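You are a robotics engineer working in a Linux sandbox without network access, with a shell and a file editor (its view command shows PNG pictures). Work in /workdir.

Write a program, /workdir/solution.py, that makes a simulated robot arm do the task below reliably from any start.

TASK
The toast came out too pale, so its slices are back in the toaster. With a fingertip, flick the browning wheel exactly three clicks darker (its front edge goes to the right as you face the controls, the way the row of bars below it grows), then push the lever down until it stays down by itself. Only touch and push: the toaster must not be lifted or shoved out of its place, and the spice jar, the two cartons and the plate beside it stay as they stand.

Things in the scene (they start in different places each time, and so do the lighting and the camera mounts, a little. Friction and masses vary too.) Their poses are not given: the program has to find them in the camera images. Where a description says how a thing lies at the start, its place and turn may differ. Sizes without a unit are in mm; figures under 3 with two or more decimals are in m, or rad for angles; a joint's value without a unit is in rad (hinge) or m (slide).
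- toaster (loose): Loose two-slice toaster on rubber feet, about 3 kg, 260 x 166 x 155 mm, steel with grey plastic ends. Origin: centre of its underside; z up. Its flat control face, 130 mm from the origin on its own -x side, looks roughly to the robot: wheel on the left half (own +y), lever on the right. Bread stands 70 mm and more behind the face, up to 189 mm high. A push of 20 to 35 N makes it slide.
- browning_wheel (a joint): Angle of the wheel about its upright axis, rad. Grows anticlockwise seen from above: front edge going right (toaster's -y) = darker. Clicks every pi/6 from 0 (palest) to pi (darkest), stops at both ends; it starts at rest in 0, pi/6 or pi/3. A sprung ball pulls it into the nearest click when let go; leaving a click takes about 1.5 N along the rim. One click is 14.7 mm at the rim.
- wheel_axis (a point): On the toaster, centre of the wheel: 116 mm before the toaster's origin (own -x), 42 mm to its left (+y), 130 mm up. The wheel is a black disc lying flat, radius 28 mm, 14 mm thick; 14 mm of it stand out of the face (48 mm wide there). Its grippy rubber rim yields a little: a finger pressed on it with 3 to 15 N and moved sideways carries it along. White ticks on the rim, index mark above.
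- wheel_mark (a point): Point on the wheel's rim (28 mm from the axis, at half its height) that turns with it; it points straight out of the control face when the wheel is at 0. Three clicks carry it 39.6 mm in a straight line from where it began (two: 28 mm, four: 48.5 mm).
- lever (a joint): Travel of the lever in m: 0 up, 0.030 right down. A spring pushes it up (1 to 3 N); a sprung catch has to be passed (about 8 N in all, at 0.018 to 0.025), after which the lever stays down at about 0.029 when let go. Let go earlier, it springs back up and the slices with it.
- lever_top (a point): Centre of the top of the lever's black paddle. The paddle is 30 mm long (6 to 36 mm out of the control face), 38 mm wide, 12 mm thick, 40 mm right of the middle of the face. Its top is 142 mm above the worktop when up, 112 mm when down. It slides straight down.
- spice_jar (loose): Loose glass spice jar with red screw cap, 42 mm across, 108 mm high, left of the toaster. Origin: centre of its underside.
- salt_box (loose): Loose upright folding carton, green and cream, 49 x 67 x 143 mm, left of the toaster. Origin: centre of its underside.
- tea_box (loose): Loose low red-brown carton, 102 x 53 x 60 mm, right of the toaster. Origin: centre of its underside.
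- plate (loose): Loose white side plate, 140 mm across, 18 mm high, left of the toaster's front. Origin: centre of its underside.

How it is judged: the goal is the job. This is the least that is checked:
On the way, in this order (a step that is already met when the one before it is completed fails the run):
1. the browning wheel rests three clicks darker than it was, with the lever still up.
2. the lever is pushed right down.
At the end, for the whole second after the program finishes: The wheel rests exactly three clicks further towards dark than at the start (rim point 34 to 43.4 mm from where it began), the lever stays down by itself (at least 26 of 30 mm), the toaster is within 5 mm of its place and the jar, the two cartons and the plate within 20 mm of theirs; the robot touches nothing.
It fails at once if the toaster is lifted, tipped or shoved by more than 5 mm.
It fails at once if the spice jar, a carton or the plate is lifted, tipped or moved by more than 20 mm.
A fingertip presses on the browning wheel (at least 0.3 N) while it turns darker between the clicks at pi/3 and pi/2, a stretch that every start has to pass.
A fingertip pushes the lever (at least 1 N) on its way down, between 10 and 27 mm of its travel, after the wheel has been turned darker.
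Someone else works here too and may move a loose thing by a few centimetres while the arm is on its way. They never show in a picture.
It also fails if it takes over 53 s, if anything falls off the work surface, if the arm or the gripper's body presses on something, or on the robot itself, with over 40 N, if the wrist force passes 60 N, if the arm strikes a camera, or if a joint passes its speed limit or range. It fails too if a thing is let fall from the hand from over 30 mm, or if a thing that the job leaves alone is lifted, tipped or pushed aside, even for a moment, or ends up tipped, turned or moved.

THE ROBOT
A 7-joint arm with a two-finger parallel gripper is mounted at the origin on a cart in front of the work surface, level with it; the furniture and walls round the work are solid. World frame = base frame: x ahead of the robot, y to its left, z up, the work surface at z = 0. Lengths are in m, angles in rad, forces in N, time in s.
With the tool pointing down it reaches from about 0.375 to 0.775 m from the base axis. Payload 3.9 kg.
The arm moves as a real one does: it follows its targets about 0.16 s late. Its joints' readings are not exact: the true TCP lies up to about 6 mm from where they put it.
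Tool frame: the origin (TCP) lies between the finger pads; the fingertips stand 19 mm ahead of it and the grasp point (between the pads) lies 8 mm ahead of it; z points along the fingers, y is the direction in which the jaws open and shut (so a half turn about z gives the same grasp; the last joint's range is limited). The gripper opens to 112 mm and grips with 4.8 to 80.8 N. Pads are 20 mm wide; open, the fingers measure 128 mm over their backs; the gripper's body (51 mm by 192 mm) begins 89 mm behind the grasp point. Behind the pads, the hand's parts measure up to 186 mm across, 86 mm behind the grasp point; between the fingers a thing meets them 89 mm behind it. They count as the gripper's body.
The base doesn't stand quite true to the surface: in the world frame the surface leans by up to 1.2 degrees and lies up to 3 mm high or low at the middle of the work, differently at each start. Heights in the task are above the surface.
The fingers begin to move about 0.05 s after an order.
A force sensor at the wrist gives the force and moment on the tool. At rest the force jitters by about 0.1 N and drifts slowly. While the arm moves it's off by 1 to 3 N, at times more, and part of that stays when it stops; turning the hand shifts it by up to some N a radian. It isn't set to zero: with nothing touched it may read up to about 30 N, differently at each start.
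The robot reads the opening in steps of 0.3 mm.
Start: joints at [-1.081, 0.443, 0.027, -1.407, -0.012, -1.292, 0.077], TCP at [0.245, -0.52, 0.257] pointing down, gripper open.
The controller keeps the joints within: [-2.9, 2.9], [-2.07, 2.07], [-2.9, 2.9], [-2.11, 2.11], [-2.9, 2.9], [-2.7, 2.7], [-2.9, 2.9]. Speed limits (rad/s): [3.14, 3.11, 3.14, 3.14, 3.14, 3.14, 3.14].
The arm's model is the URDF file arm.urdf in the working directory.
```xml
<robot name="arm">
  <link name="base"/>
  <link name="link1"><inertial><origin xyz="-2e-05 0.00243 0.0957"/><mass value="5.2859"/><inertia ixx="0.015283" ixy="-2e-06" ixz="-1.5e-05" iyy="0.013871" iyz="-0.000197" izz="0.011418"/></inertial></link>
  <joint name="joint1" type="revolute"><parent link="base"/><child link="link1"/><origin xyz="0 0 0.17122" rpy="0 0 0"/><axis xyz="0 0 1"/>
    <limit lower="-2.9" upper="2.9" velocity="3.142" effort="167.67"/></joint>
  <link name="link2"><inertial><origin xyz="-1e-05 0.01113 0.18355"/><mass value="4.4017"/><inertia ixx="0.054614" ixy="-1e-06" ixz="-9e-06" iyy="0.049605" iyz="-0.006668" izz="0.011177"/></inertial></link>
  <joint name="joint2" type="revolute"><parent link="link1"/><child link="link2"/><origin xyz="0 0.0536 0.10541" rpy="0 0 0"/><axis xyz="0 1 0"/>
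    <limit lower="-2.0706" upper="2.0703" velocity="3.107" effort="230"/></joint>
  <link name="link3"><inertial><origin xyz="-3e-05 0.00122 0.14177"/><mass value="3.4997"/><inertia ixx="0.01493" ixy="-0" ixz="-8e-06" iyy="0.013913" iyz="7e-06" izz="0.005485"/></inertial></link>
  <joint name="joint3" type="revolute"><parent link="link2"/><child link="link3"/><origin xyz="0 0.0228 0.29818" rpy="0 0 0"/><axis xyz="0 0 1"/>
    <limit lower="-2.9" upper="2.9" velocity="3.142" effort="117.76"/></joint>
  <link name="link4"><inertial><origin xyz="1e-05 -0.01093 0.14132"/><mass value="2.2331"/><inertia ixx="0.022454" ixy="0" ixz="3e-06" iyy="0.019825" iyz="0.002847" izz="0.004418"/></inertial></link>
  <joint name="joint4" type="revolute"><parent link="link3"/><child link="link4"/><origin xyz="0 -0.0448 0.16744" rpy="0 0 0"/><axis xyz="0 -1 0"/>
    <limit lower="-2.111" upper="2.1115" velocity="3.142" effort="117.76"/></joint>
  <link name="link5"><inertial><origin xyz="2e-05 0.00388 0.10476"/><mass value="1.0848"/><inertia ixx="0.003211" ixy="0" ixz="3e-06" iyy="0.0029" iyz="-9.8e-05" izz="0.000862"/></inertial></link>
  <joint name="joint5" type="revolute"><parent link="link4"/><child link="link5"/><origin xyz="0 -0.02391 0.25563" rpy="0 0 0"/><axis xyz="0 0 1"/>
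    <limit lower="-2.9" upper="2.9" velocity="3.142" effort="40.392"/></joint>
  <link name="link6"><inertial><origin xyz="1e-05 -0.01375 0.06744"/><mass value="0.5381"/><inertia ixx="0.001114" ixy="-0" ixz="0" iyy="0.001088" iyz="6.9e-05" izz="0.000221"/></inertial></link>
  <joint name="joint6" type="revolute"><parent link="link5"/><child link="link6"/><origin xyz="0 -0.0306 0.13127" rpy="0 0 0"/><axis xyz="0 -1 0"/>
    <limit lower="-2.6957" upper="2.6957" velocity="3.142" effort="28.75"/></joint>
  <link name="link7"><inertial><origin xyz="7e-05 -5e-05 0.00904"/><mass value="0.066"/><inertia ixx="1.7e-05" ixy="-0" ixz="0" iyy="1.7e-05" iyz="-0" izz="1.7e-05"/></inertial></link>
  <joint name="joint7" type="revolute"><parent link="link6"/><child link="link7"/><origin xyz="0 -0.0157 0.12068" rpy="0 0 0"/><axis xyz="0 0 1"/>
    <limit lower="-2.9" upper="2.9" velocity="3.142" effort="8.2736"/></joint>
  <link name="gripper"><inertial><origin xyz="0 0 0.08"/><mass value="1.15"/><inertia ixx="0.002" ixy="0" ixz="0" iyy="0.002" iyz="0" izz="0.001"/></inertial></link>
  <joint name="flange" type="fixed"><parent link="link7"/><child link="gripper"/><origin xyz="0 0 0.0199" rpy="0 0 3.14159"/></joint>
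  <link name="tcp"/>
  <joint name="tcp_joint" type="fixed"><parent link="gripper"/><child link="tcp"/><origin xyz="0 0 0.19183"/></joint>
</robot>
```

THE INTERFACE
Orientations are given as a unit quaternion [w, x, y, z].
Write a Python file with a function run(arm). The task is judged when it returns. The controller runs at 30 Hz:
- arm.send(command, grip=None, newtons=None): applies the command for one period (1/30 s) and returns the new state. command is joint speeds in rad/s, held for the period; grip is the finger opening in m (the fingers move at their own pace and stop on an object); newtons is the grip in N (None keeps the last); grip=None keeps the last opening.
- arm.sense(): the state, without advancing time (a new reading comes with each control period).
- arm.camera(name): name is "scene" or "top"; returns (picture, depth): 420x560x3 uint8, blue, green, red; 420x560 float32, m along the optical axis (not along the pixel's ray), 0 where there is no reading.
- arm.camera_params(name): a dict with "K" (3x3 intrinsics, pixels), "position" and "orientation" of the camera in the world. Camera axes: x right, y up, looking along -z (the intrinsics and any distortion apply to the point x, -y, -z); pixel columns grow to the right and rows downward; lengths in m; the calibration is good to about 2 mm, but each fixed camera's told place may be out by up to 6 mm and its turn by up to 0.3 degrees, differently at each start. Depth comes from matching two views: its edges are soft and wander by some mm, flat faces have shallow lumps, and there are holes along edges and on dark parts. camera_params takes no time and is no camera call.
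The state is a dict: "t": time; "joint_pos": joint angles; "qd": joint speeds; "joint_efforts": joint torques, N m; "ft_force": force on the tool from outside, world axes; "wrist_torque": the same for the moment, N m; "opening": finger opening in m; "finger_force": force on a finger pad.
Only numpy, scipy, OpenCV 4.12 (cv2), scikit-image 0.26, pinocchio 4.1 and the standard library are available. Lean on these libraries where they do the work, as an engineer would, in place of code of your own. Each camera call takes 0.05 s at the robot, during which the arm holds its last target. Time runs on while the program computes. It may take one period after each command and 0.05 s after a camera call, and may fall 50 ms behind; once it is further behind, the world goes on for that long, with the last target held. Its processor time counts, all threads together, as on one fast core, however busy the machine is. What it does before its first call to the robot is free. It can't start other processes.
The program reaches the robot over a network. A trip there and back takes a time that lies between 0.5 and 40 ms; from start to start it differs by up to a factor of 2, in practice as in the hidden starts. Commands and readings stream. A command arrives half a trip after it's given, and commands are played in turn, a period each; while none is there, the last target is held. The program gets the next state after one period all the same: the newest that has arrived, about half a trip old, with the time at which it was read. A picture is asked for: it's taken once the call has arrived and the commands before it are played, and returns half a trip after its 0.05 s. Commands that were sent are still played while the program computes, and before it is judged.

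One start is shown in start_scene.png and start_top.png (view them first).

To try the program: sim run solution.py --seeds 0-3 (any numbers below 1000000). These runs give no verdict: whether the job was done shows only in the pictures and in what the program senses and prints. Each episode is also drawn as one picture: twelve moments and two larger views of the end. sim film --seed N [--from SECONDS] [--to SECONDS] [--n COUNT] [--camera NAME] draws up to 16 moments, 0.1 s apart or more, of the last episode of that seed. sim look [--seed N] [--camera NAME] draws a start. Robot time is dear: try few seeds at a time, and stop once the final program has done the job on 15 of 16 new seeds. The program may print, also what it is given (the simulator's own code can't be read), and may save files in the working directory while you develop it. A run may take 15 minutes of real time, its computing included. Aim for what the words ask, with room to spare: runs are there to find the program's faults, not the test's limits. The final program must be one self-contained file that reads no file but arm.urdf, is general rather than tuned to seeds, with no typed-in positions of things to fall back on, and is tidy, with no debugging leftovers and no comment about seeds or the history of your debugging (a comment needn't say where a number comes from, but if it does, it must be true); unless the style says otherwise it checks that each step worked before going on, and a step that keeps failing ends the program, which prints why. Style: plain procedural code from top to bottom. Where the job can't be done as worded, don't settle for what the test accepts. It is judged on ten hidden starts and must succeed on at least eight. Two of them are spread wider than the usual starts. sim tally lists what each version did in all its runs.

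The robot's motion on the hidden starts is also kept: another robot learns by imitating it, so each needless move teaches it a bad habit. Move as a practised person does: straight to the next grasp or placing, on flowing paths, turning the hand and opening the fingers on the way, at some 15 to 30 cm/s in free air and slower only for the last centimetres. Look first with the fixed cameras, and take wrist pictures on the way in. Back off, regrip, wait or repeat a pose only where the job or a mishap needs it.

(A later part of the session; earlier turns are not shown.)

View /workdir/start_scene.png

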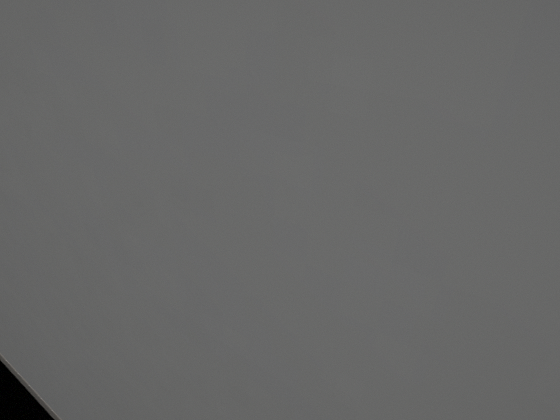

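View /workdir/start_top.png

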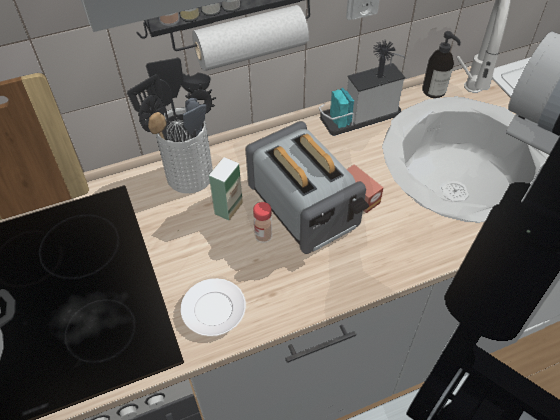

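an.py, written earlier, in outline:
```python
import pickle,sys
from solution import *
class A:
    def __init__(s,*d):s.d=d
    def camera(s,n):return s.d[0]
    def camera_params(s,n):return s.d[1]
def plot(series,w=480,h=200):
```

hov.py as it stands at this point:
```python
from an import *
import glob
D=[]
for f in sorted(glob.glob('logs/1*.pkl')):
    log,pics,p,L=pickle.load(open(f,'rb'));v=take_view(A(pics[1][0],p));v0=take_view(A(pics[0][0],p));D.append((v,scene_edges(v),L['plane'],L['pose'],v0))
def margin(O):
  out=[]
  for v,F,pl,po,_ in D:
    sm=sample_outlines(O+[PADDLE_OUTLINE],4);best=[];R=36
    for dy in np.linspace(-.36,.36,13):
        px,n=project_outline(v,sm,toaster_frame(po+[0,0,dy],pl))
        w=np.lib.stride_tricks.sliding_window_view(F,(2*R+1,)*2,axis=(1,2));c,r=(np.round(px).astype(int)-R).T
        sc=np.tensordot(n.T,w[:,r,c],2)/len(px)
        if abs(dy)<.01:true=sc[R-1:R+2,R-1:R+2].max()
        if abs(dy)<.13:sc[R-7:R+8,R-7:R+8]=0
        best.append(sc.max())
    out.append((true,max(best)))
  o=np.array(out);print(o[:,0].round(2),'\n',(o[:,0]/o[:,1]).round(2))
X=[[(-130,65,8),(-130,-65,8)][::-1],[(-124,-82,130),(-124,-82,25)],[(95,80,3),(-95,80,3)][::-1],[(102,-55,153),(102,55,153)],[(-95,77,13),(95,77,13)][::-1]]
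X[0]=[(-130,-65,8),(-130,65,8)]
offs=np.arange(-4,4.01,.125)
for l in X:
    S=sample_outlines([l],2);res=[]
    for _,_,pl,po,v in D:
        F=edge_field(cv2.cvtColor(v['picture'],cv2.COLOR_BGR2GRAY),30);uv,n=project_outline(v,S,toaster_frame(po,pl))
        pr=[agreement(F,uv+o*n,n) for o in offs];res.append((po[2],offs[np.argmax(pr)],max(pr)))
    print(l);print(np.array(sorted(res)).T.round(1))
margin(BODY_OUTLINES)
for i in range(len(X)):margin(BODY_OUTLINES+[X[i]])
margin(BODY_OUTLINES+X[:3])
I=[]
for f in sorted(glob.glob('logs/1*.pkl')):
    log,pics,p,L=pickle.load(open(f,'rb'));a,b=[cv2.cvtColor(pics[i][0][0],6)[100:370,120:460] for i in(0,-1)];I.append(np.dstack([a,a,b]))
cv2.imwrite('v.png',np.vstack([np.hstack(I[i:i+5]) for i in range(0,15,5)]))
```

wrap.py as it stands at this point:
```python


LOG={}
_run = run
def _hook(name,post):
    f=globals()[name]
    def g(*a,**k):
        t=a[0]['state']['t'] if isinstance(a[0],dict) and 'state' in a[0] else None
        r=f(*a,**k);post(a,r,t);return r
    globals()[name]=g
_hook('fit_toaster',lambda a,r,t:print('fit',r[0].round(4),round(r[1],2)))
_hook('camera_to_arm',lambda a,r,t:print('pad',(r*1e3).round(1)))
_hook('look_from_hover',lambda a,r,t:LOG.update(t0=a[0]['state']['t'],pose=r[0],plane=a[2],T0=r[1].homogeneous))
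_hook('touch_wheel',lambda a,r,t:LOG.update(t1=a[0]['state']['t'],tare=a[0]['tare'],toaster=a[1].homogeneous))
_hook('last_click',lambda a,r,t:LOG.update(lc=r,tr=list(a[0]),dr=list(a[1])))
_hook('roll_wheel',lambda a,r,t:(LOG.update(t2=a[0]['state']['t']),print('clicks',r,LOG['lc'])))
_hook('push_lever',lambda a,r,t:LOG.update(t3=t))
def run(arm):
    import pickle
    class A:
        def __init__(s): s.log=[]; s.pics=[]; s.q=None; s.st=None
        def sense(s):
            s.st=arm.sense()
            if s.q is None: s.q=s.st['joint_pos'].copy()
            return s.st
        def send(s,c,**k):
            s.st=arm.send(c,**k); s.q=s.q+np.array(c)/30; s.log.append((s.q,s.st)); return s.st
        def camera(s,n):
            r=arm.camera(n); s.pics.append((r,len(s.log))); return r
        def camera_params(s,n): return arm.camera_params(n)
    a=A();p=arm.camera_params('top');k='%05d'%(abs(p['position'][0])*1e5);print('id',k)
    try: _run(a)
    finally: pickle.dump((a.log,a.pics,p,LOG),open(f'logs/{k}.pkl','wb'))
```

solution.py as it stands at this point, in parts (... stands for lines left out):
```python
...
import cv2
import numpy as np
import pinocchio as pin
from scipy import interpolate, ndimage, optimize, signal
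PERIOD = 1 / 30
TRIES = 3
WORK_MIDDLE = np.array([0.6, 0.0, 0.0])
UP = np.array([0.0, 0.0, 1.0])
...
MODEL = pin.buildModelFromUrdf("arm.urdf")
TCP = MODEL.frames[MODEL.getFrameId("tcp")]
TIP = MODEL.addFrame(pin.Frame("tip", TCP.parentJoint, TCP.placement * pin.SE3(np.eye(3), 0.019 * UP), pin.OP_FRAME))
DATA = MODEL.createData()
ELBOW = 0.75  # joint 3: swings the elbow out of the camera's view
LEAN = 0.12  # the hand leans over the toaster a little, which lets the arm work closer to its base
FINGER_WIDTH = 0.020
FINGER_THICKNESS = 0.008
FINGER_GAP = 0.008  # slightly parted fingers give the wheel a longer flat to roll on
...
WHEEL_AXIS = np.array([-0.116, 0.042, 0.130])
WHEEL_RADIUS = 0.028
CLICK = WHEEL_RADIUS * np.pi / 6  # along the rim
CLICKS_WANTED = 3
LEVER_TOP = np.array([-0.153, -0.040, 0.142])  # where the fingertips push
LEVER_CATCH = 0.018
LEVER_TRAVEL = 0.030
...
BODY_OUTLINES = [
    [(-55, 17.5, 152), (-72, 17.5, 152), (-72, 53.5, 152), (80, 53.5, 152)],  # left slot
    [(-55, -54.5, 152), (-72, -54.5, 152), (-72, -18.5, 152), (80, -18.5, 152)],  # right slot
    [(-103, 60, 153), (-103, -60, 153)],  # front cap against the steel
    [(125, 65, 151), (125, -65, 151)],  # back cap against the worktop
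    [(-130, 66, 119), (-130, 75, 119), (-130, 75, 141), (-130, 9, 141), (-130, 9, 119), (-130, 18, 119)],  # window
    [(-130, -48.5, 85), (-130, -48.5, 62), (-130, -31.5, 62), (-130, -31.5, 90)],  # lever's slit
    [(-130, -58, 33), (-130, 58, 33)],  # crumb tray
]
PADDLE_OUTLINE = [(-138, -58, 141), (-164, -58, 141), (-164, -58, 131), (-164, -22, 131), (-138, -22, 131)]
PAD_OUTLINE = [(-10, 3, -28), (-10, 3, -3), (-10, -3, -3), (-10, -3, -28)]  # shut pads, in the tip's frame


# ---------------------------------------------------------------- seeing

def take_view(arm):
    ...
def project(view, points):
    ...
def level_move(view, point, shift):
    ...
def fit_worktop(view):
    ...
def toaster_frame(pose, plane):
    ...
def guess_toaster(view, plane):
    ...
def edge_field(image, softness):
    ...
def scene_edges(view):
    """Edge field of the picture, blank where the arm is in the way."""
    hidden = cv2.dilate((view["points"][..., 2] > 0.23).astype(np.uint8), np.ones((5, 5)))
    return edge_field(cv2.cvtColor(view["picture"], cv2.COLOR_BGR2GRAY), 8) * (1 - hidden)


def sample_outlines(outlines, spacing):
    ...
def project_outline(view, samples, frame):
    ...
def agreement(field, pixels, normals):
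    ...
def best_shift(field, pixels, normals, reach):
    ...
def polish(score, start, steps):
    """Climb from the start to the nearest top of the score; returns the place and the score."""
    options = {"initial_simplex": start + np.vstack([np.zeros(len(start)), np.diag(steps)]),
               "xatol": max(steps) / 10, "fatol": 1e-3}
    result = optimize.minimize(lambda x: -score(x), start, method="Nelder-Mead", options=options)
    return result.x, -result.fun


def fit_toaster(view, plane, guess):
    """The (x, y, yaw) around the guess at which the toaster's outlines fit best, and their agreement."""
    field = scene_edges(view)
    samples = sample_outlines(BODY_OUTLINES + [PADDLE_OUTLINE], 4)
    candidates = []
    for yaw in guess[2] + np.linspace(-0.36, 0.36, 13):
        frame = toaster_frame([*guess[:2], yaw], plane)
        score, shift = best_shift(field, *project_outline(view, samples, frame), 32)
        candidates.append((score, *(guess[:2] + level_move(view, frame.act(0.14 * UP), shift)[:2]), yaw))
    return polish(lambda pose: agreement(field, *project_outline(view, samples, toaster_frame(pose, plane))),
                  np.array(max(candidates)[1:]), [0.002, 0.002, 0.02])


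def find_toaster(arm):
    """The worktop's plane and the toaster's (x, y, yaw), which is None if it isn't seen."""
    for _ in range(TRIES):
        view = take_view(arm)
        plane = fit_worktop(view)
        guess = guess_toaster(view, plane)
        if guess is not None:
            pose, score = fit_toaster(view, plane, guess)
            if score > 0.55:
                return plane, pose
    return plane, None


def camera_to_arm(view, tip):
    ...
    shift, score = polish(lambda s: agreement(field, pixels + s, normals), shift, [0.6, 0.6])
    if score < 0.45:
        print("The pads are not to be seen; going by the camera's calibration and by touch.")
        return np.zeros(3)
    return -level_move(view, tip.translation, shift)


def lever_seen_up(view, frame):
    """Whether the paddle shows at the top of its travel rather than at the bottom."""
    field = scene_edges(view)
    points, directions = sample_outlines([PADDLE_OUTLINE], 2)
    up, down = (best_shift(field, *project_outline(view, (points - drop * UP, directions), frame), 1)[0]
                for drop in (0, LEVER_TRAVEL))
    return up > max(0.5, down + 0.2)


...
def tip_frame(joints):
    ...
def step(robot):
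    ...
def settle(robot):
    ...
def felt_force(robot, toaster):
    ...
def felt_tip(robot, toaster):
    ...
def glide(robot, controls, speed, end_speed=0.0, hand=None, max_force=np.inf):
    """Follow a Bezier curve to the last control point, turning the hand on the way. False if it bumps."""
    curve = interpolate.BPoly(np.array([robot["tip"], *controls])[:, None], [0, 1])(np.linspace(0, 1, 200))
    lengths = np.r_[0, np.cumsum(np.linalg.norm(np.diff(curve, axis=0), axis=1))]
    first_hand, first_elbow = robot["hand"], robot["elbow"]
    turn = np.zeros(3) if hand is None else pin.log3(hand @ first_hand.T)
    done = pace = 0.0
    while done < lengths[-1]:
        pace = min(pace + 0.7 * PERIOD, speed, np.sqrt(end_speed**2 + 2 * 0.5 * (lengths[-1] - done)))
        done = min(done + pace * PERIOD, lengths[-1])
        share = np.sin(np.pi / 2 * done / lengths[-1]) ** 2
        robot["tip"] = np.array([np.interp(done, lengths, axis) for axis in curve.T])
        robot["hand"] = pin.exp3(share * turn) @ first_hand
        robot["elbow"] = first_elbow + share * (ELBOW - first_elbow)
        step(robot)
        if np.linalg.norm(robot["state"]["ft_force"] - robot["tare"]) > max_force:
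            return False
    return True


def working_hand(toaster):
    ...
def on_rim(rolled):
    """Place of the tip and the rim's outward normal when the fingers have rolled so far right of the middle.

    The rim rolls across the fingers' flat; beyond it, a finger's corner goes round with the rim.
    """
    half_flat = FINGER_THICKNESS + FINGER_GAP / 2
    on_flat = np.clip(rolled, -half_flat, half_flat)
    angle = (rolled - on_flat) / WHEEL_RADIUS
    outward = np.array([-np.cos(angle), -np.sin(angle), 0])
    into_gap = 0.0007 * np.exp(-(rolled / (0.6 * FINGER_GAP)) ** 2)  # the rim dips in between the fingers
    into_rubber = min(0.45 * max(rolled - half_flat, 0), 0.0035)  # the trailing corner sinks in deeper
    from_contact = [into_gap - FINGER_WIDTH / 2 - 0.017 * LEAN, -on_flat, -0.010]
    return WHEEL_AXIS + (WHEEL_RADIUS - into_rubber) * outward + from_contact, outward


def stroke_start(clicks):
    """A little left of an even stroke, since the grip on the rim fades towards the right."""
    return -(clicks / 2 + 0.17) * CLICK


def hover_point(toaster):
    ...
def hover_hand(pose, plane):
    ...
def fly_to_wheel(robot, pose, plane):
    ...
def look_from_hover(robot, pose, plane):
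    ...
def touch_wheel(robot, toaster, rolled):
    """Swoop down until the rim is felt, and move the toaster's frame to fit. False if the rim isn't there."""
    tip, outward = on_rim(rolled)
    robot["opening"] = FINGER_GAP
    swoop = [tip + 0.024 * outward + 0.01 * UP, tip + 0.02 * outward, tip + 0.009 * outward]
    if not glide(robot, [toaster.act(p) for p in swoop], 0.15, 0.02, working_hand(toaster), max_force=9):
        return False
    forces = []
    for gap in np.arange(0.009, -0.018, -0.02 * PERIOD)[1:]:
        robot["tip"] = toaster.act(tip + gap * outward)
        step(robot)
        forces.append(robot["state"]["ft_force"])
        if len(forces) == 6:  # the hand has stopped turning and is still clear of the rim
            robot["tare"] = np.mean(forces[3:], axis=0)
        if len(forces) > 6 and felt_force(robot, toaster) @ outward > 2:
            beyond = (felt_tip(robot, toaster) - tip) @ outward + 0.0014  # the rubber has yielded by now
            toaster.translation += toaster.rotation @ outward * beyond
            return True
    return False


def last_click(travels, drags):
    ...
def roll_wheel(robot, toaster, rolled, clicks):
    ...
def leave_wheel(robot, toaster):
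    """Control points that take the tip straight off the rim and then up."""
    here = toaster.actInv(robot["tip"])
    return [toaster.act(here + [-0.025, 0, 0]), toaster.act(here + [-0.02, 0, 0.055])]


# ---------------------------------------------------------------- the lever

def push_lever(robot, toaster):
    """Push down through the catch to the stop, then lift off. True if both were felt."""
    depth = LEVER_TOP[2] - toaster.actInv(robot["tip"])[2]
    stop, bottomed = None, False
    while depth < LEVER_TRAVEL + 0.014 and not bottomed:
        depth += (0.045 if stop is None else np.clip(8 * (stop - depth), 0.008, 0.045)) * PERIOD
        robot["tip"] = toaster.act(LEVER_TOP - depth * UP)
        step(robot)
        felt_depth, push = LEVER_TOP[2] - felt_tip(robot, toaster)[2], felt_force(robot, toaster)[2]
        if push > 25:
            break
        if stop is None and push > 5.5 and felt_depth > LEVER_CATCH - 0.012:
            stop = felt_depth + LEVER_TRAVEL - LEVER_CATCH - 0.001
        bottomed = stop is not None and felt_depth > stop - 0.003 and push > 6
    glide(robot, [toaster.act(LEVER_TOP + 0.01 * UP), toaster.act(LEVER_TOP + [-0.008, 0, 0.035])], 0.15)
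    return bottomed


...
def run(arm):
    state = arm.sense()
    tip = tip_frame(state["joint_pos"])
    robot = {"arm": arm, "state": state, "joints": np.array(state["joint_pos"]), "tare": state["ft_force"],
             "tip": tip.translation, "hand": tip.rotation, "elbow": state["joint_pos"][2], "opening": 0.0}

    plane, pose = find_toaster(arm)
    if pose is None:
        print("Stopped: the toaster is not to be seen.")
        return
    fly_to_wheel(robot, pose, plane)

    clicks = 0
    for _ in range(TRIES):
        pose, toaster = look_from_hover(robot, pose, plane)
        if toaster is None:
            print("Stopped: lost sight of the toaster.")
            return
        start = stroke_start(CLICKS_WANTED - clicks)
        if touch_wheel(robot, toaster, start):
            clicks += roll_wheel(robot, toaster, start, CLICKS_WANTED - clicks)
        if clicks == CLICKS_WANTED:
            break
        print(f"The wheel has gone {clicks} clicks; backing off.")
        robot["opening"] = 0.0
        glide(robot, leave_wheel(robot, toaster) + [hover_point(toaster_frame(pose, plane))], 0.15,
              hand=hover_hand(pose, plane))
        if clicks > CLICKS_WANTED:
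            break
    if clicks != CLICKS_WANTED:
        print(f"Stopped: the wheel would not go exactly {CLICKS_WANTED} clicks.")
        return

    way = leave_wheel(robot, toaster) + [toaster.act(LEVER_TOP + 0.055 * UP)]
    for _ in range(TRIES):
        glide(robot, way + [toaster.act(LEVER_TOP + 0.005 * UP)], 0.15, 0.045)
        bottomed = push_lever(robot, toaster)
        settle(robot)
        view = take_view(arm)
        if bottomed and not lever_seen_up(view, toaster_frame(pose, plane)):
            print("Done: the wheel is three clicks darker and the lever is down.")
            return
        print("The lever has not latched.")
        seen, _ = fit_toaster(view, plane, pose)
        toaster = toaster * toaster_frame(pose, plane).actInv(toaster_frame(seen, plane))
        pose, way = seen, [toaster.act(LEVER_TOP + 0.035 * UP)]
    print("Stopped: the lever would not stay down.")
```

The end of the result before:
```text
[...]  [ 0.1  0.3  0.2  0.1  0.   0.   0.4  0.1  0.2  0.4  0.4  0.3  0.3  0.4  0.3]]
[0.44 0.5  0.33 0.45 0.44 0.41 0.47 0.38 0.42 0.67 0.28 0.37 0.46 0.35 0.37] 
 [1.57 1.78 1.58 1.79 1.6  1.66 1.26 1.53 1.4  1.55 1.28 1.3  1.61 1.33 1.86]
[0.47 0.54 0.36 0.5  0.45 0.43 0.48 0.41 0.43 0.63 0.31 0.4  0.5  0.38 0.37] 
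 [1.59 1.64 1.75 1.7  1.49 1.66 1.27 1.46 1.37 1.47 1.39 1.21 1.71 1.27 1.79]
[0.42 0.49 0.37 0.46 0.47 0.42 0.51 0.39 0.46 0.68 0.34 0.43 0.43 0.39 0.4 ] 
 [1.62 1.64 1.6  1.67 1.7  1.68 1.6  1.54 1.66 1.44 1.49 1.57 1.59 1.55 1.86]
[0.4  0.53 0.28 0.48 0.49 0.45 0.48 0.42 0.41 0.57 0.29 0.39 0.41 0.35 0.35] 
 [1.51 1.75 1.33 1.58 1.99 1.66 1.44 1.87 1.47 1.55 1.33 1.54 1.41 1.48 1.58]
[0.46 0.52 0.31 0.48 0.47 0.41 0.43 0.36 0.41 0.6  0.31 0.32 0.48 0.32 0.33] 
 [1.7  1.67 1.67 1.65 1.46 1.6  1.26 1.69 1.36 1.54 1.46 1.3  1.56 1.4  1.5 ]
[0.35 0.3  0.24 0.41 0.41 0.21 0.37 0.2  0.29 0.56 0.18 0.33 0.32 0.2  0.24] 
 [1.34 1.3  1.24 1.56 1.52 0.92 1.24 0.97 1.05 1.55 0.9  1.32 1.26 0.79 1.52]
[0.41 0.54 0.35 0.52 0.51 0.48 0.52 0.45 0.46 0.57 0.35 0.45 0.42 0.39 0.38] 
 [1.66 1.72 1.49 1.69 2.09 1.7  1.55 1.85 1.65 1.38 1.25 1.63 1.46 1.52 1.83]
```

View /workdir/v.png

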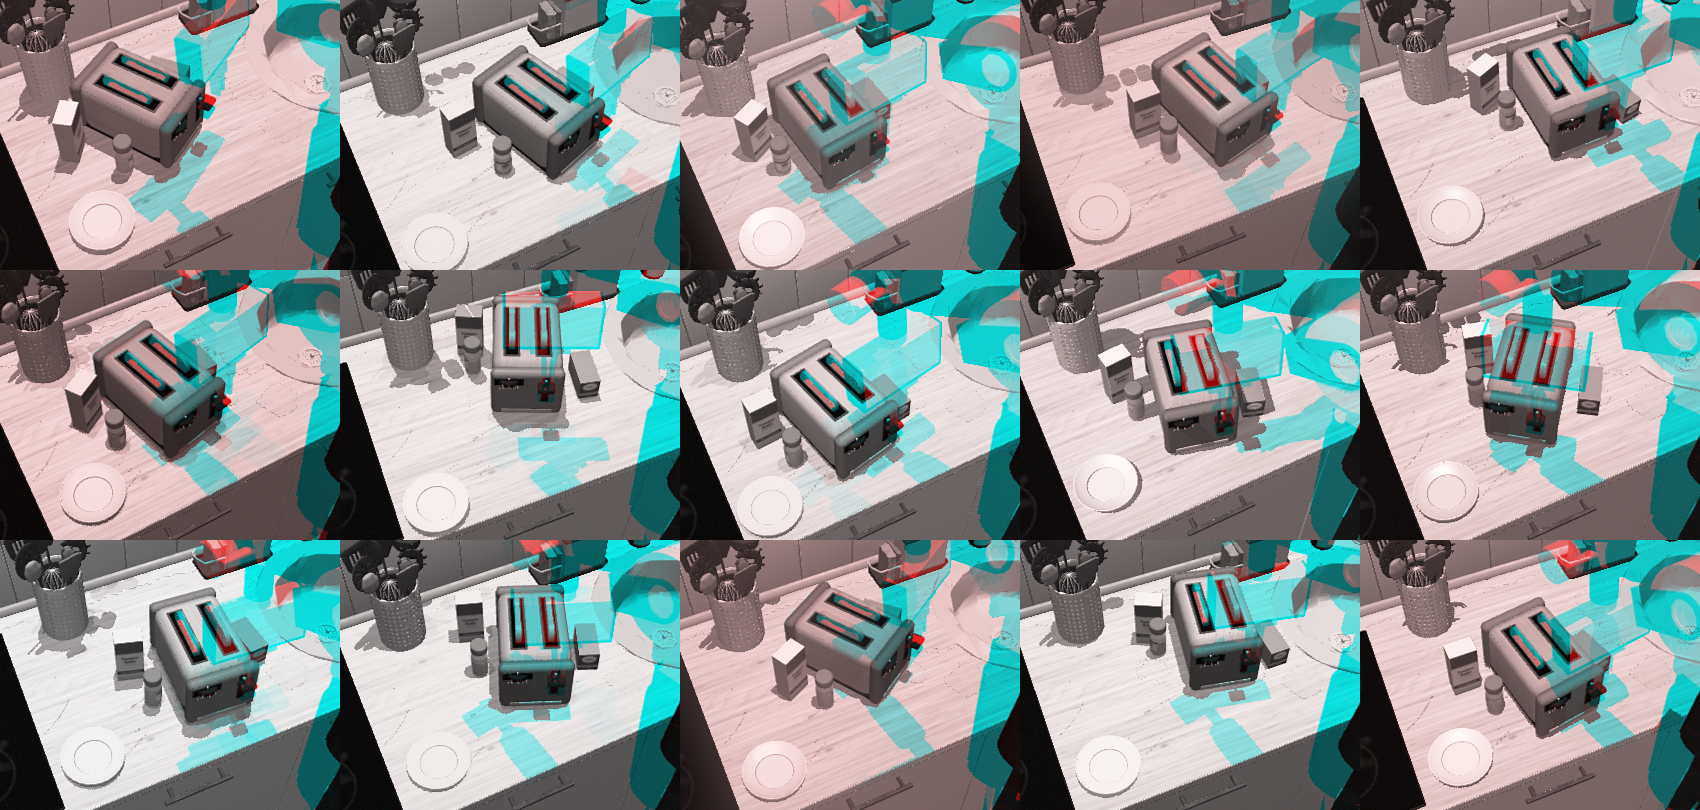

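```bash
cd /workdir; python3 - <<'E'
import numpy as np;np.set_printoptions(linewidth=200,suppress=True)
s=open('hov.py').read();exec(s[:s.index('X=[[')])
Rg=[(-124,-82,130),(-124,-82,25)]
short=[[(min(p[0],10),)+p[1:] for p in l] for l in BODY_OUTLINES[:2]]+BODY_OUTLINES[2:]
front=BODY_OUTLINES[4:6]+[PADDLE_OUTLINE]
margin(short+[Rg]);margin(BODY_OUTLINES+[Rg]+front)
for i,d in enumerate(D):
    z=d[0]['points'][...,2];bare=cv2.erode((z<0.02).astype(np.uint8),np.ones((5,5)));D[i]=(d[0],d[1]*(1-bare))+d[2:]
print('mask');margin(BODY_OUTLINES+[Rg]);margin(short+[Rg]);margin(BODY_OUTLINES+[Rg]+front);margin(short+[Rg]+front)
E
```

```text
[0.34 0.43 0.39 0.4  0.53 0.38 0.59 0.36 0.53 0.71 0.37 0.49 0.36 0.44 0.38] 
 [1.45 1.86 1.48 1.55 1.7  1.62 1.46 1.45 1.66 1.48 1.48 1.57 1.52 1.55 1.82]
[0.39 0.5  0.43 0.48 0.52 0.45 0.55 0.43 0.5  0.69 0.41 0.44 0.42 0.45 0.45] 
 [1.47 1.78 1.87 1.69 1.87 1.69 1.5  1.73 1.69 1.38 1.76 1.5  1.5  1.6  2.11]
mask
[0.42 0.49 0.37 0.46 0.47 0.42 0.51 0.39 0.46 0.68 0.34 0.43 0.43 0.39 0.4 ] 
 [1.79 1.64 2.08 1.67 1.72 1.73 1.56 1.79 1.69 1.44 1.56 1.65 1.62 1.59 1.85]
[0.34 0.43 0.39 0.4  0.53 0.38 0.59 0.36 0.53 0.71 0.37 0.49 0.36 0.44 0.38] 
 [1.66 1.86 1.92 1.55 1.72 1.62 1.47 1.51 1.69 1.48 1.6  1.65 1.59 1.59 1.82]
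[0.39 0.5  0.43 0.48 0.52 0.45 0.55 0.43 0.5  0.69 0.41 0.44 0.42 0.45 0.45] 
 [1.63 1.78 2.2  1.69 1.98 1.74 1.51 1.77 1.69 1.38 1.84 1.54 1.59 1.63 2.22]
[0.33 0.45 0.45 0.44 0.58 0.43 0.61 0.41 0.56 0.71 0.44 0.49 0.36 0.5  0.45] 
 [1.49 2.05 2.07 1.63 1.98 1.68 1.41 1.61 1.69 1.41 1.78 1.54 1.46 1.63 2.02]
```

```bash
cd /workdir; python3 - <<'E'
s=open('solution.py').read()
def rep(a,b):
    global s
    assert a in s,a
    s=s.replace(a,b)
rep('''# crumb tray
''','''# crumb tray
    [(-124, -82, 130), (-124, -82, 25)],  # right edge of the face
''')
rep('''    """Edge field of the picture, blank where the arm is in the way."""
    hidden = cv2.dilate((view["points"][..., 2] > 0.23).astype(np.uint8), np.ones((5, 5)))
    return edge_field(cv2.cvtColor(view["picture"], cv2.COLOR_BGR2GRAY), 8) * (1 - hidden)''',
'''    """Edge field of the picture, blank on the bare worktop and where the arm is in the way."""
    heights = view["points"][..., 2]
    bare = cv2.erode((heights < 0.02).astype(np.uint8), np.ones((5, 5)))
    hidden = cv2.dilate((heights > 0.23).astype(np.uint8), np.ones((5, 5)))
    return edge_field(cv2.cvtColor(view["picture"], cv2.COLOR_BGR2GRAY), 8) * (1 - (bare | hidden))''')
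rep('0.45 * max(rolled - half_flat, 0), 0.0035','0.3 * max(rolled - half_flat, 0), 0.003')
rep('clicks / 2 + 0.17','clicks / 2 + 0.13')
rep('''* beyond
            return True''','''* beyond
            return abs(beyond) < 0.009''')
rep('''def lever_seen_up(view, frame):
    """Whether the paddle shows at the top of its travel rather than at the bottom."""''','''def lever_looks_down(view, frame):
    """How much better the paddle fits at the bottom of its travel than at the top; near 0 if it is hidden."""''')
rep('return up > max(0.5, down + 0.2)','return down - up')
rep('''        if bottomed and not lever_seen_up(view, toaster_frame(pose, plane)):''','''        if lever_looks_down(view, toaster_frame(pose, plane)) > (-0.2 if bottomed else 0.2):''')
open('solution.py','w').write(s)
E
cat > lv.py <<'E'
from an import *
import glob
for f in sorted(glob.glob('logs/1*.pkl')):
    log,pics,p,L=pickle.load(open(f,'rb'));fr=toaster_frame(L['pose'],L['plane'])
    print(f,[round(lever_looks_down(take_view(A(pics[i][0],p)),fr),2) for i in(0,1,-1)],(pin.SE3(L['T0']).actInv(L['toaster'][:3,3])*1e3).round(1))
E
python3 lv.py | sed 's/np.float[0-9]*//g'
cat > fault.py <<'E'


_find=find_toaster
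def find_toaster(arm):
    pl,po=_find(arm)
    k=int(abs(arm.camera_params('top')['position'][0])*1e5)
    d={13402:[-.04,0,.15],11581:[.03,-.03,-.15],15246:[-.02,.04,0]}.get(k,[0,0,0])
    return pl,po+d
E
cat solution.py fault.py wrap.py > dev.py; sim run dev.py --seeds 0-2 | grep -v -e drawn -e printed; python3 an.py 13402 11581 15246
```

View /workdir/v.png

```text
seed 0: ran (11.42 s, 0.45 s of it while the program computed)
  peaks (forces smoothed over 0.04 s; joint_speed as a share of its limit): {'wrist_N': 19.36, 'joint_speed': 0.22}
    id 13402
    fit [ 0.6579 -0.0508  0.0042] 0.85
    fit [ 0.6578 -0.0529 -0.0028] 0.34
    The toaster has been moved; following it.
    fit [ 0.6576 -0.0513 -0.0032] 0.44
    pad [ 0.2  4.4 -0. ]
    clicks 3 (2, np.float64(0.029))
    Done: the wheel is three clicks darker and the lever is down.
seed 1: ran (12.0 s, 0.62 s of it while the program computed)
  peaks (forces smoothed over 0.04 s; joint_speed as a share of its limit): {'wrist_N': 11.01, 'joint_speed': 0.17}
    id 11581
    fit [0.6424 0.0795 0.5497] 0.84
    fit [0.6414 0.0805 0.5518] 0.52
    The toaster has been moved; following it.
    fit [0.6416 0.0803 0.5505] 0.42
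    pad [ 8.2 -5.3 -0. ]
    clicks 3 (2, np.float64(0.02875))
    Done: the wheel is three clicks darker and the lever is down.
seed 2: ran (12.52 s, 0.61 s of it while the program computed)
  peaks (forces smoothed over 0.04 s; joint_speed as a share of its limit): {'wrist_N': 15.09, 'joint_speed': 0.17}
    id 15246
    fit [ 0.6019  0.0372 -0.2325] 0.91
    fit [ 0.6022  0.0388 -0.2199] 0.45
    The toaster has been moved; following it.
    fit [ 0.6019  0.0386 -0.2148] 0.43
    pad [-3.2  2.7  0. ]
    clicks 3 (2, np.float64(0.029750000000000002))
    Done: the wheel is three clicks darker and the lever is down.
3 run
Traceback (most recent call last):
  File "/workdir/lv.py", line 5, in <module>
    print(f,[round(lever_looks_down(take_view(A(pics[i][0],p)),fr),2) for i in(0,1,-1)],(pin.SE3(L['T0']).actInv(L['toaster'][:3,3])*1e3).round(1))
                                                                                                 ~^^^^^^
KeyError: 'T0'
```

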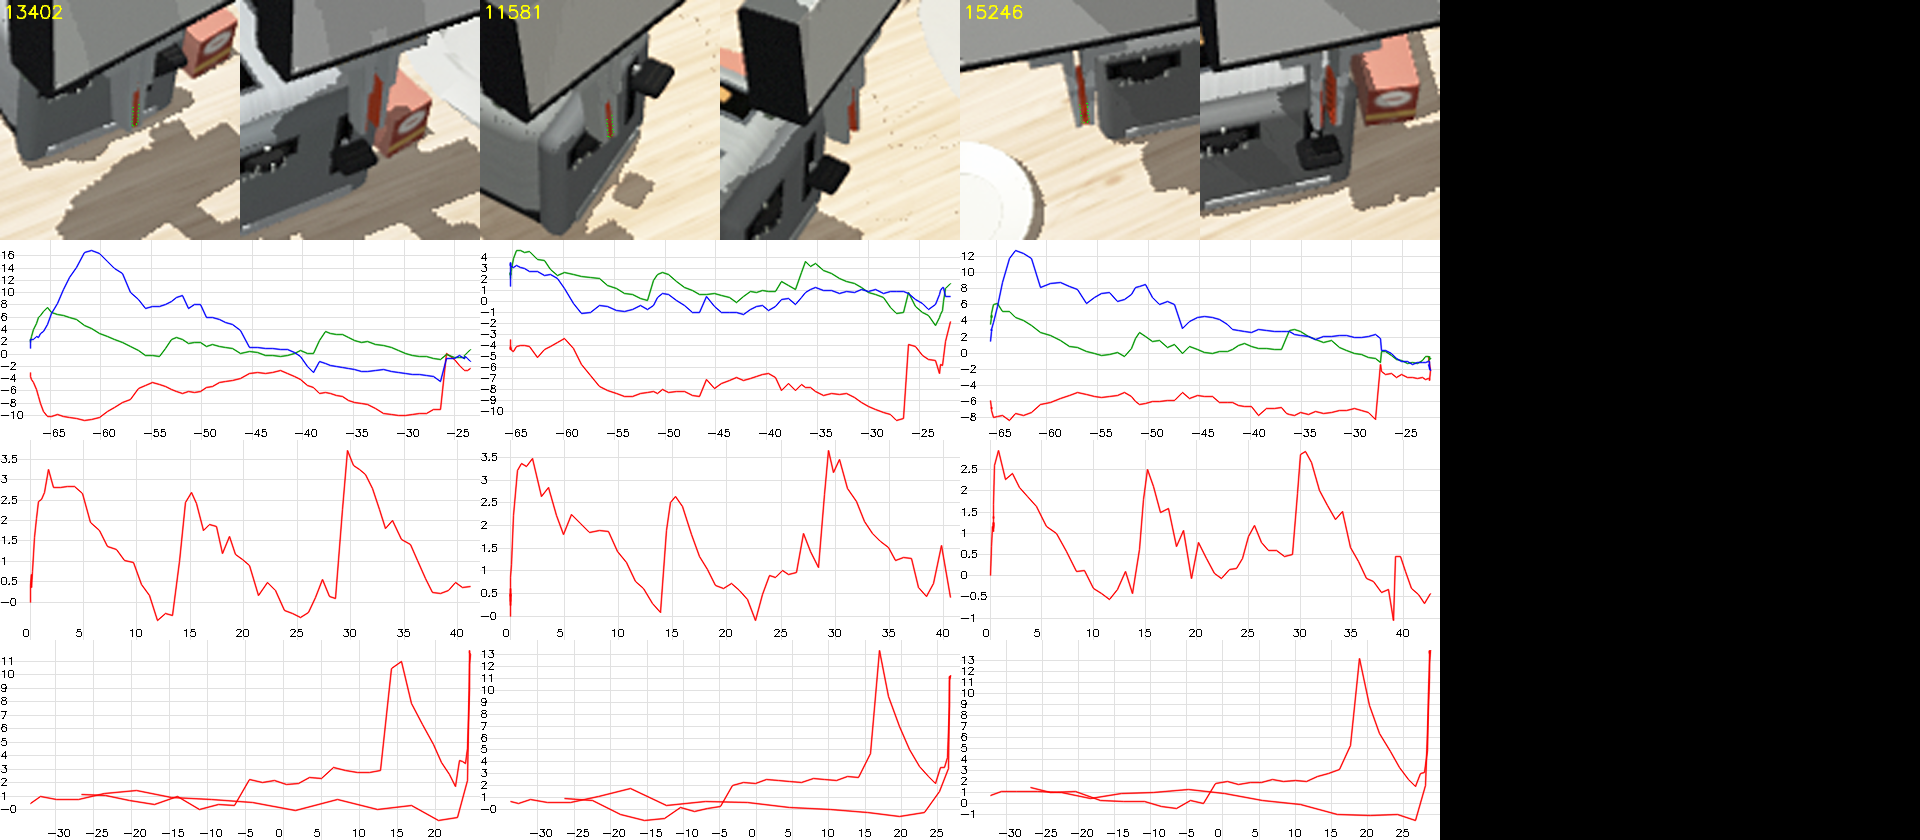

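```bash
cd /workdir; python3 lv.py | sed 's/np.float[0-9]*//g'
cat > count.py <<'E'


def run(arm):
    state = arm.sense(); tip = tip_frame(state["joint_pos"])
    robot = {"arm": arm, "state": state, "joints": np.array(state["joint_pos"]), "tare": state["ft_force"],
             "tip": tip.translation, "hand": tip.rotation, "elbow": state["joint_pos"][2], "opening": 0.0}
    plane, pose = find_toaster(arm); fly_to_wheel(robot, pose, plane)
    pose, toaster = look_from_hover(robot, pose, plane)
    for n in [FIRST]+[1]*7:
        st=stroke_start(n); ok=touch_wheel(robot,toaster,st); c=roll_wheel(robot,toaster,st,n)
        d=np.array(LOG['dr']);print('stroke',n,ok,c,'drag',d[::4].round(1) if n==1 else '')
        glide(robot,[toaster.act(toaster.actInv(robot['tip'])+[-.02,0,0])],.15)
        if n==1 and d[-5:].mean()>3.5: print('END STOP');break
E
for n in 1 3; do (cat solution.py; sed "s/FIRST/$n/" count.py; grep -v -e "'fit_toaster'" -e "'roll_wheel'" wrap.py | sed 's#logs/{k}#data/c{k}#') > dev.py; sim run dev.py --seeds 2 | grep -v -e drawn -e printed; done
cat > fault.py <<'E'


_look=look_from_hover;_n=[]
def look_from_hover(robot,po,pl):
    po,T=_look(robot,po,pl)
    k=int(abs(robot['arm'].camera_params('top')['position'][0])*1e5)
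    if not _n: T.translation+=T.rotation@{13402:[-.03,0,0],11581:[0,.03,0]}[k]
    _n.append(1)
    return po,T
E
cat solution.py fault.py wrap.py > dev.py; sim run dev.py --seeds 0-1 | grep -v -e drawn -e printed
```

```text
logs/11581.pkl [(-0.84), (-0.85), (0.9)] [ 0.8 -0.3  0. ]
logs/11914.pkl [(-0.79), (-0.74), (0.69)] [-0.4  0.2 -0. ]
logs/12952.pkl [(-0.27), (-0.28), (0.58)] [ 0.2 -0.1 -0. ]
logs/13362.pkl [(-0.56), (-0.56), (0.8)] [-1.5  0.7  0. ]
logs/13402.pkl [(-0.41), (-0.43), (0.79)] [-2.8  1.3  0. ]
logs/14390.pkl [(-0.5), (-0.49), (0.75)] [ 0.7 -0.3  0. ]
logs/14485.pkl [(-0.22), (-0.22), (0.57)] [ 1.2 -0.6 -0. ]
logs/15114.pkl [(-0.4), (-0.44), (0.83)] [ 0.7 -0.3 -0. ]
logs/15246.pkl [(-0.45), (-0.53), (0.47)] [ 0.4 -0.2  0. ]
logs/15591.pkl [(-0.22), (-0.32), (0.49)] [ 1.1 -0.5  0. ]
logs/15702.pkl [(-0.23), (-0.24), (0.63)] [-2.3  0.9  0. ]
logs/15760.pkl [(-0.1), (-0.11), (0.69)] [ 0.6 -0.3 -0. ]
logs/16612.pkl [(-0.93), (-0.8), (0.81)] [ 2.2 -1.1  0. ]
logs/16862.pkl [(-0.26), (-0.26), (0.55)] [-1.9  0.9 -0. ]
logs/18266.pkl [(-0.49), (-0.45), (0.83)] [-0.  0.  0.]
seed 2: ran (21.41 s, 0.21 s of it while the program computed)
  peaks (forces smoothed over 0.04 s; joint_speed as a share of its limit): {'wrist_N': 19.28, 'joint_speed': 0.16}
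    id 15246
    pad [-3.7  4.2 -0. ]
    stroke 1 True 1 drag [0.  1.4 2.8 3.4 1.5 0.6 0.5]
    stroke 1 True 1 drag [ 0.   2.2  3.1  2.4  1.  -0.2 -0.6]
    stroke 1 True 1 drag [ 0.   2.1  3.2  2.8  1.8  0.5 -0.3]
    stroke 1 True 1 drag [ 0.   1.8  3.   2.7  1.2  0.2 -0.9]
    stroke 1 True 1 drag [ 0.   2.   2.5  2.4  1.7  0.3 -0.6]
    stroke 1 True 1 drag [ 0.   1.4  2.3  2.   0.7  0.4 -0.8]
    stroke 1 True 1 drag [0.  1.9 3.2 9.4 5.9 5.5 2.5]
    END STOP
1 run
seed 2: ran (25.84 s, 0.64 s of it while the program computed)
  peaks (forces smoothed over 0.04 s; joint_speed as a share of its limit): {'wrist_N': 18.29, 'joint_speed': 0.16}
    id 15246
    pad [-3.8  4.3 -0. ]
    stroke 3 True 3 drag 
    stroke 1 True 1 drag [ 0.   1.5  2.8  2.5  0.8  0.3 -0.1]
    stroke 1 True 1 drag [ 0.   1.9  3.1  2.5  1.4  0.9 -0.2]
    stroke 1 True 1 drag [ 0.   0.6  1.5  2.6  1.6  0.2 -0.2]
    stroke 1 True 1 drag [0.  1.7 2.9 9.4 5.1 3.9 2.4]
    stroke 1 True 1 drag [0.  1.9 3.6 9.7 5.5 4.8 2.9]
    stroke 1 True 1 drag [ 0.   2.   3.4 10.1  5.3  4.1  2.3]
    stroke 1 True 1 drag [0.  2.  3.  8.1 5.8 4.8 2.5]
1 run
seed 0: ran (13.77 s, 0.43 s of it while the program computed)
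  peaks (forces smoothed over 0.04 s; joint_speed as a share of its limit): {'wrist_N': 17.88, 'joint_speed': 0.18}
    id 13402
    fit [ 0.6579 -0.0508  0.0042] 0.85
    fit [ 0.6577 -0.0506  0.004 ] 0.47
    pad [-0.6  5.2 -0. ]
    The wheel has gone 0 clicks; backing off.
    fit [ 0.6572 -0.0504  0.0037] 0.44
    pad [0.1 4.9 0. ]
    clicks 3 (2, np.float64(0.029500000000000002))
    Done: the wheel is three clicks darker and the lever is down.
seed 1: ran (13.91 s, 0.33 s of it while the program computed)
  peaks (forces smoothed over 0.04 s; joint_speed as a share of its limit): {'wrist_N': 13.21, 'joint_speed': 0.17}
    id 11581
    fit [0.6424 0.0795 0.5497] 0.84
    fit [0.6422 0.0795 0.5479] 0.43
    pad [ 8.1 -4.6  0. ]
    The wheel has gone 0 clicks; backing off.
    fit [0.6423 0.0779 0.5379] 0.43
    pad [ 8.1 -5.1  0. ]
    clicks 3 (2, np.float64(0.02925))
    Done: the wheel is three clicks darker and the lever is down.
2 run
```

```bash
cd /workdir; python3 - <<'E'
s=open('solution.py').read()
def rep(a,b):
    global s
    assert a in s,a
    s=s.replace(a,b)
rep('''    for _ in range(TRIES):
        view = take_view(arm)
        plane''','''    for turn in (0, 0.6, -0.6):  # a carton close to the toaster can skew the guess
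        view = take_view(arm)
        plane''')
rep('''plane, guess)
            if score > 0.55''','''plane, guess + [0, 0, turn])
            if score > 0.6''')
rep('def push_lever(robot, toaster):','def push_lever(robot, toaster, speed):')
rep('(0.045 if stop is None else np.clip(8 * (stop - depth), 0.008, 0.045))','(speed if stop is None else np.clip(8 * (stop - depth), 0.008, speed))')
rep('''    for _ in range(TRIES):
        glide(robot, way + [toaster.act(LEVER_TOP + 0.005 * UP)], 0.15, 0.045)
        bottomed = push_lever(robot, toaster)''','''    for speed in (0.045, 0.012, 0.012):  # later tries are slow: the lever may be on its stop already
        glide(robot, way + [toaster.act(LEVER_TOP + 0.005 * UP)], 0.15, speed)
        bottomed = push_lever(robot, toaster, speed)''')
open('solution.py','w').write(s)
E
cat > ext.py <<'E'
from solution import *
import itertools
q0=np.array([-1.081,0.443,0.027,-1.407,-0.012,-1.292,0.077])
class Arm:
    def __init__(s):s.q=q0.copy();s.Q=[]
    def send(s,c,**k):s.q=s.q+c/30;s.Q.append(s.q);return {'joint_pos':s.q,'ft_force':np.zeros(3)}
def box(P,lo,hi):return np.linalg.norm(np.maximum(np.maximum(lo-P,P-hi),0),axis=1).min()
for x,y,dy in itertools.product((.53,.73),(-.13,.13),(-.8,0,.8)):
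    a=Arm();t=tip_frame(q0);r=dict(arm=a,joints=q0.copy(),tare=np.zeros(3),tip=t.translation,hand=t.rotation,elbow=q0[2],opening=0)
    po=np.array([x,y,np.arctan2(y,x)*.5+dy]);pl=np.zeros(3);T=toaster_frame(po,pl);fly_to_wheel(r,po,pl);n=len(a.Q)
    P=np.array([T.actInv(tip_frame(q).translation) for q in a.Q])
    cl=min(box(P,np.array([-.06,-.045,0]),np.array([.08,.045,.189])),box(P,np.array([-.166,-.083,0]),np.array([.13,.083,.155])))
    tip,o=on_rim(stroke_start(3));glide(r,[T.act(tip+.024*o),T.act(tip)],.15,hand=working_hand(T));e=[]
    def err():f=tip_frame(a.q);e.append((round(float(np.linalg.norm(f.translation-r['tip'])*1e3),1),round(float(np.degrees(np.linalg.norm(pin.log3(f.rotation.T@r['hand'])))),1),round(float(a.q[2]),2)))
    err();glide(r,[T.act(on_rim(.02)[0])],.05);err();k=len(a.Q)
    glide(r,leave_wheel(r,T)+[T.act(LEVER_TOP+.055*UP),T.act(LEVER_TOP+.005*UP)],.15)
    P=np.array([T.actInv(tip_frame(q).translation) for q in a.Q[k:]]);zz=P[P[:,1]<-.005,2][0]
    glide(r,[T.act(LEVER_TOP-.03*UP)],.05);err()
    Q=np.array(a.Q);print(po.round(2),'t',round(n/30,1),'clear',round(cl,3),round(zz,3),e,'vmax',abs(np.diff(Q,axis=0)).max().round(3)*30,'j7',Q[:,6].min().round(1),Q[:,6].max().round(1))
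E
python3 ext.py
```

```text
[ 0.53 -0.13 -0.92] t 2.6 clear 0.027 0.168 [(0.0, 0.0, 0.75), (0.0, 0.0, 0.75), (0.0, 0.1, 0.52)] vmax 0.69 j7 0.1 1.3
[ 0.53 -0.13 -0.12] t 2.2 clear 0.027 0.168 [(0.0, 0.1, 0.44), (0.0, 0.1, 0.47), (0.0, 0.1, 0.54)] vmax 1.6199999999999999 j7 0.0 0.2
[ 0.53 -0.13  0.68] t 1.7 clear 0.027 0.168 [(0.0, 0.1, 0.33), (0.0, 0.0, 0.75), (0.0, 0.0, 0.75)] vmax 1.5899999999999999 j7 -0.8 0.1
[ 0.53  0.13 -0.68] t 3.3 clear 0.027 0.168 [(0.0, 0.0, 0.75), (0.0, 0.0, 0.75), (0.0, 0.0, 0.73)] vmax 0.6599999999999999 j7 0.1 1.5
[0.53 0.13 0.12] t 2.9 clear 0.027 0.168 [(0.0, 0.0, 0.73), (0.0, 0.0, 0.58), (0.0, 0.1, 0.41)] vmax 1.23 j7 0.1 0.6
[0.53 0.13 0.92] t 2.5 clear 0.027 0.168 [(0.0, 0.1, 0.22), (0.0, 0.0, 0.61), (0.0, 0.0, 0.75)] vmax 1.8599999999999999 j7 -0.5 0.2
[ 0.73 -0.13 -0.89] t 2.9 clear 0.027 0.168 [(0.0, 0.0, 0.75), (0.0, 0.0, 0.75), (0.0, 0.0, 0.75)] vmax 0.5399999999999999 j7 0.1 1.3
[ 0.73 -0.13 -0.09] t 2.4 clear 0.027 0.168 [(0.0, 0.0, 0.75), (0.0, 0.0, 0.75), (0.0, 0.0, 0.75)] vmax 0.57 j7 0.1 0.4
[ 0.73 -0.13  0.71] t 2.1 clear 0.027 0.168 [(0.0, 0.0, 0.75), (0.0, 0.0, 0.75), (0.0, 0.0, 0.75)] vmax 1.0799999999999998 j7 -0.7 0.1
[ 0.73  0.13 -0.71] t 3.5 clear 0.027 0.168 [(0.0, 0.0, 0.75), (0.0, 0.0, 0.75), (0.0, 0.0, 0.75)] vmax 0.6599999999999999 j7 0.1 1.4
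[0.73 0.13 0.09] t 3.1 clear 0.027 0.168 [(0.0, 0.0, 0.75), (0.0, 0.0, 0.75), (0.0, 0.0, 0.75)] vmax 0.44999999999999996 j7 0.1 0.6
[0.73 0.13 0.89] t 2.7 clear 0.027 0.168 [(0.0, 0.0, 0.75), (0.0, 0.0, 0.75), (0.0, 0.0, 0.75)] vmax 1.5899999999999999 j7 -0.5 0.2
```

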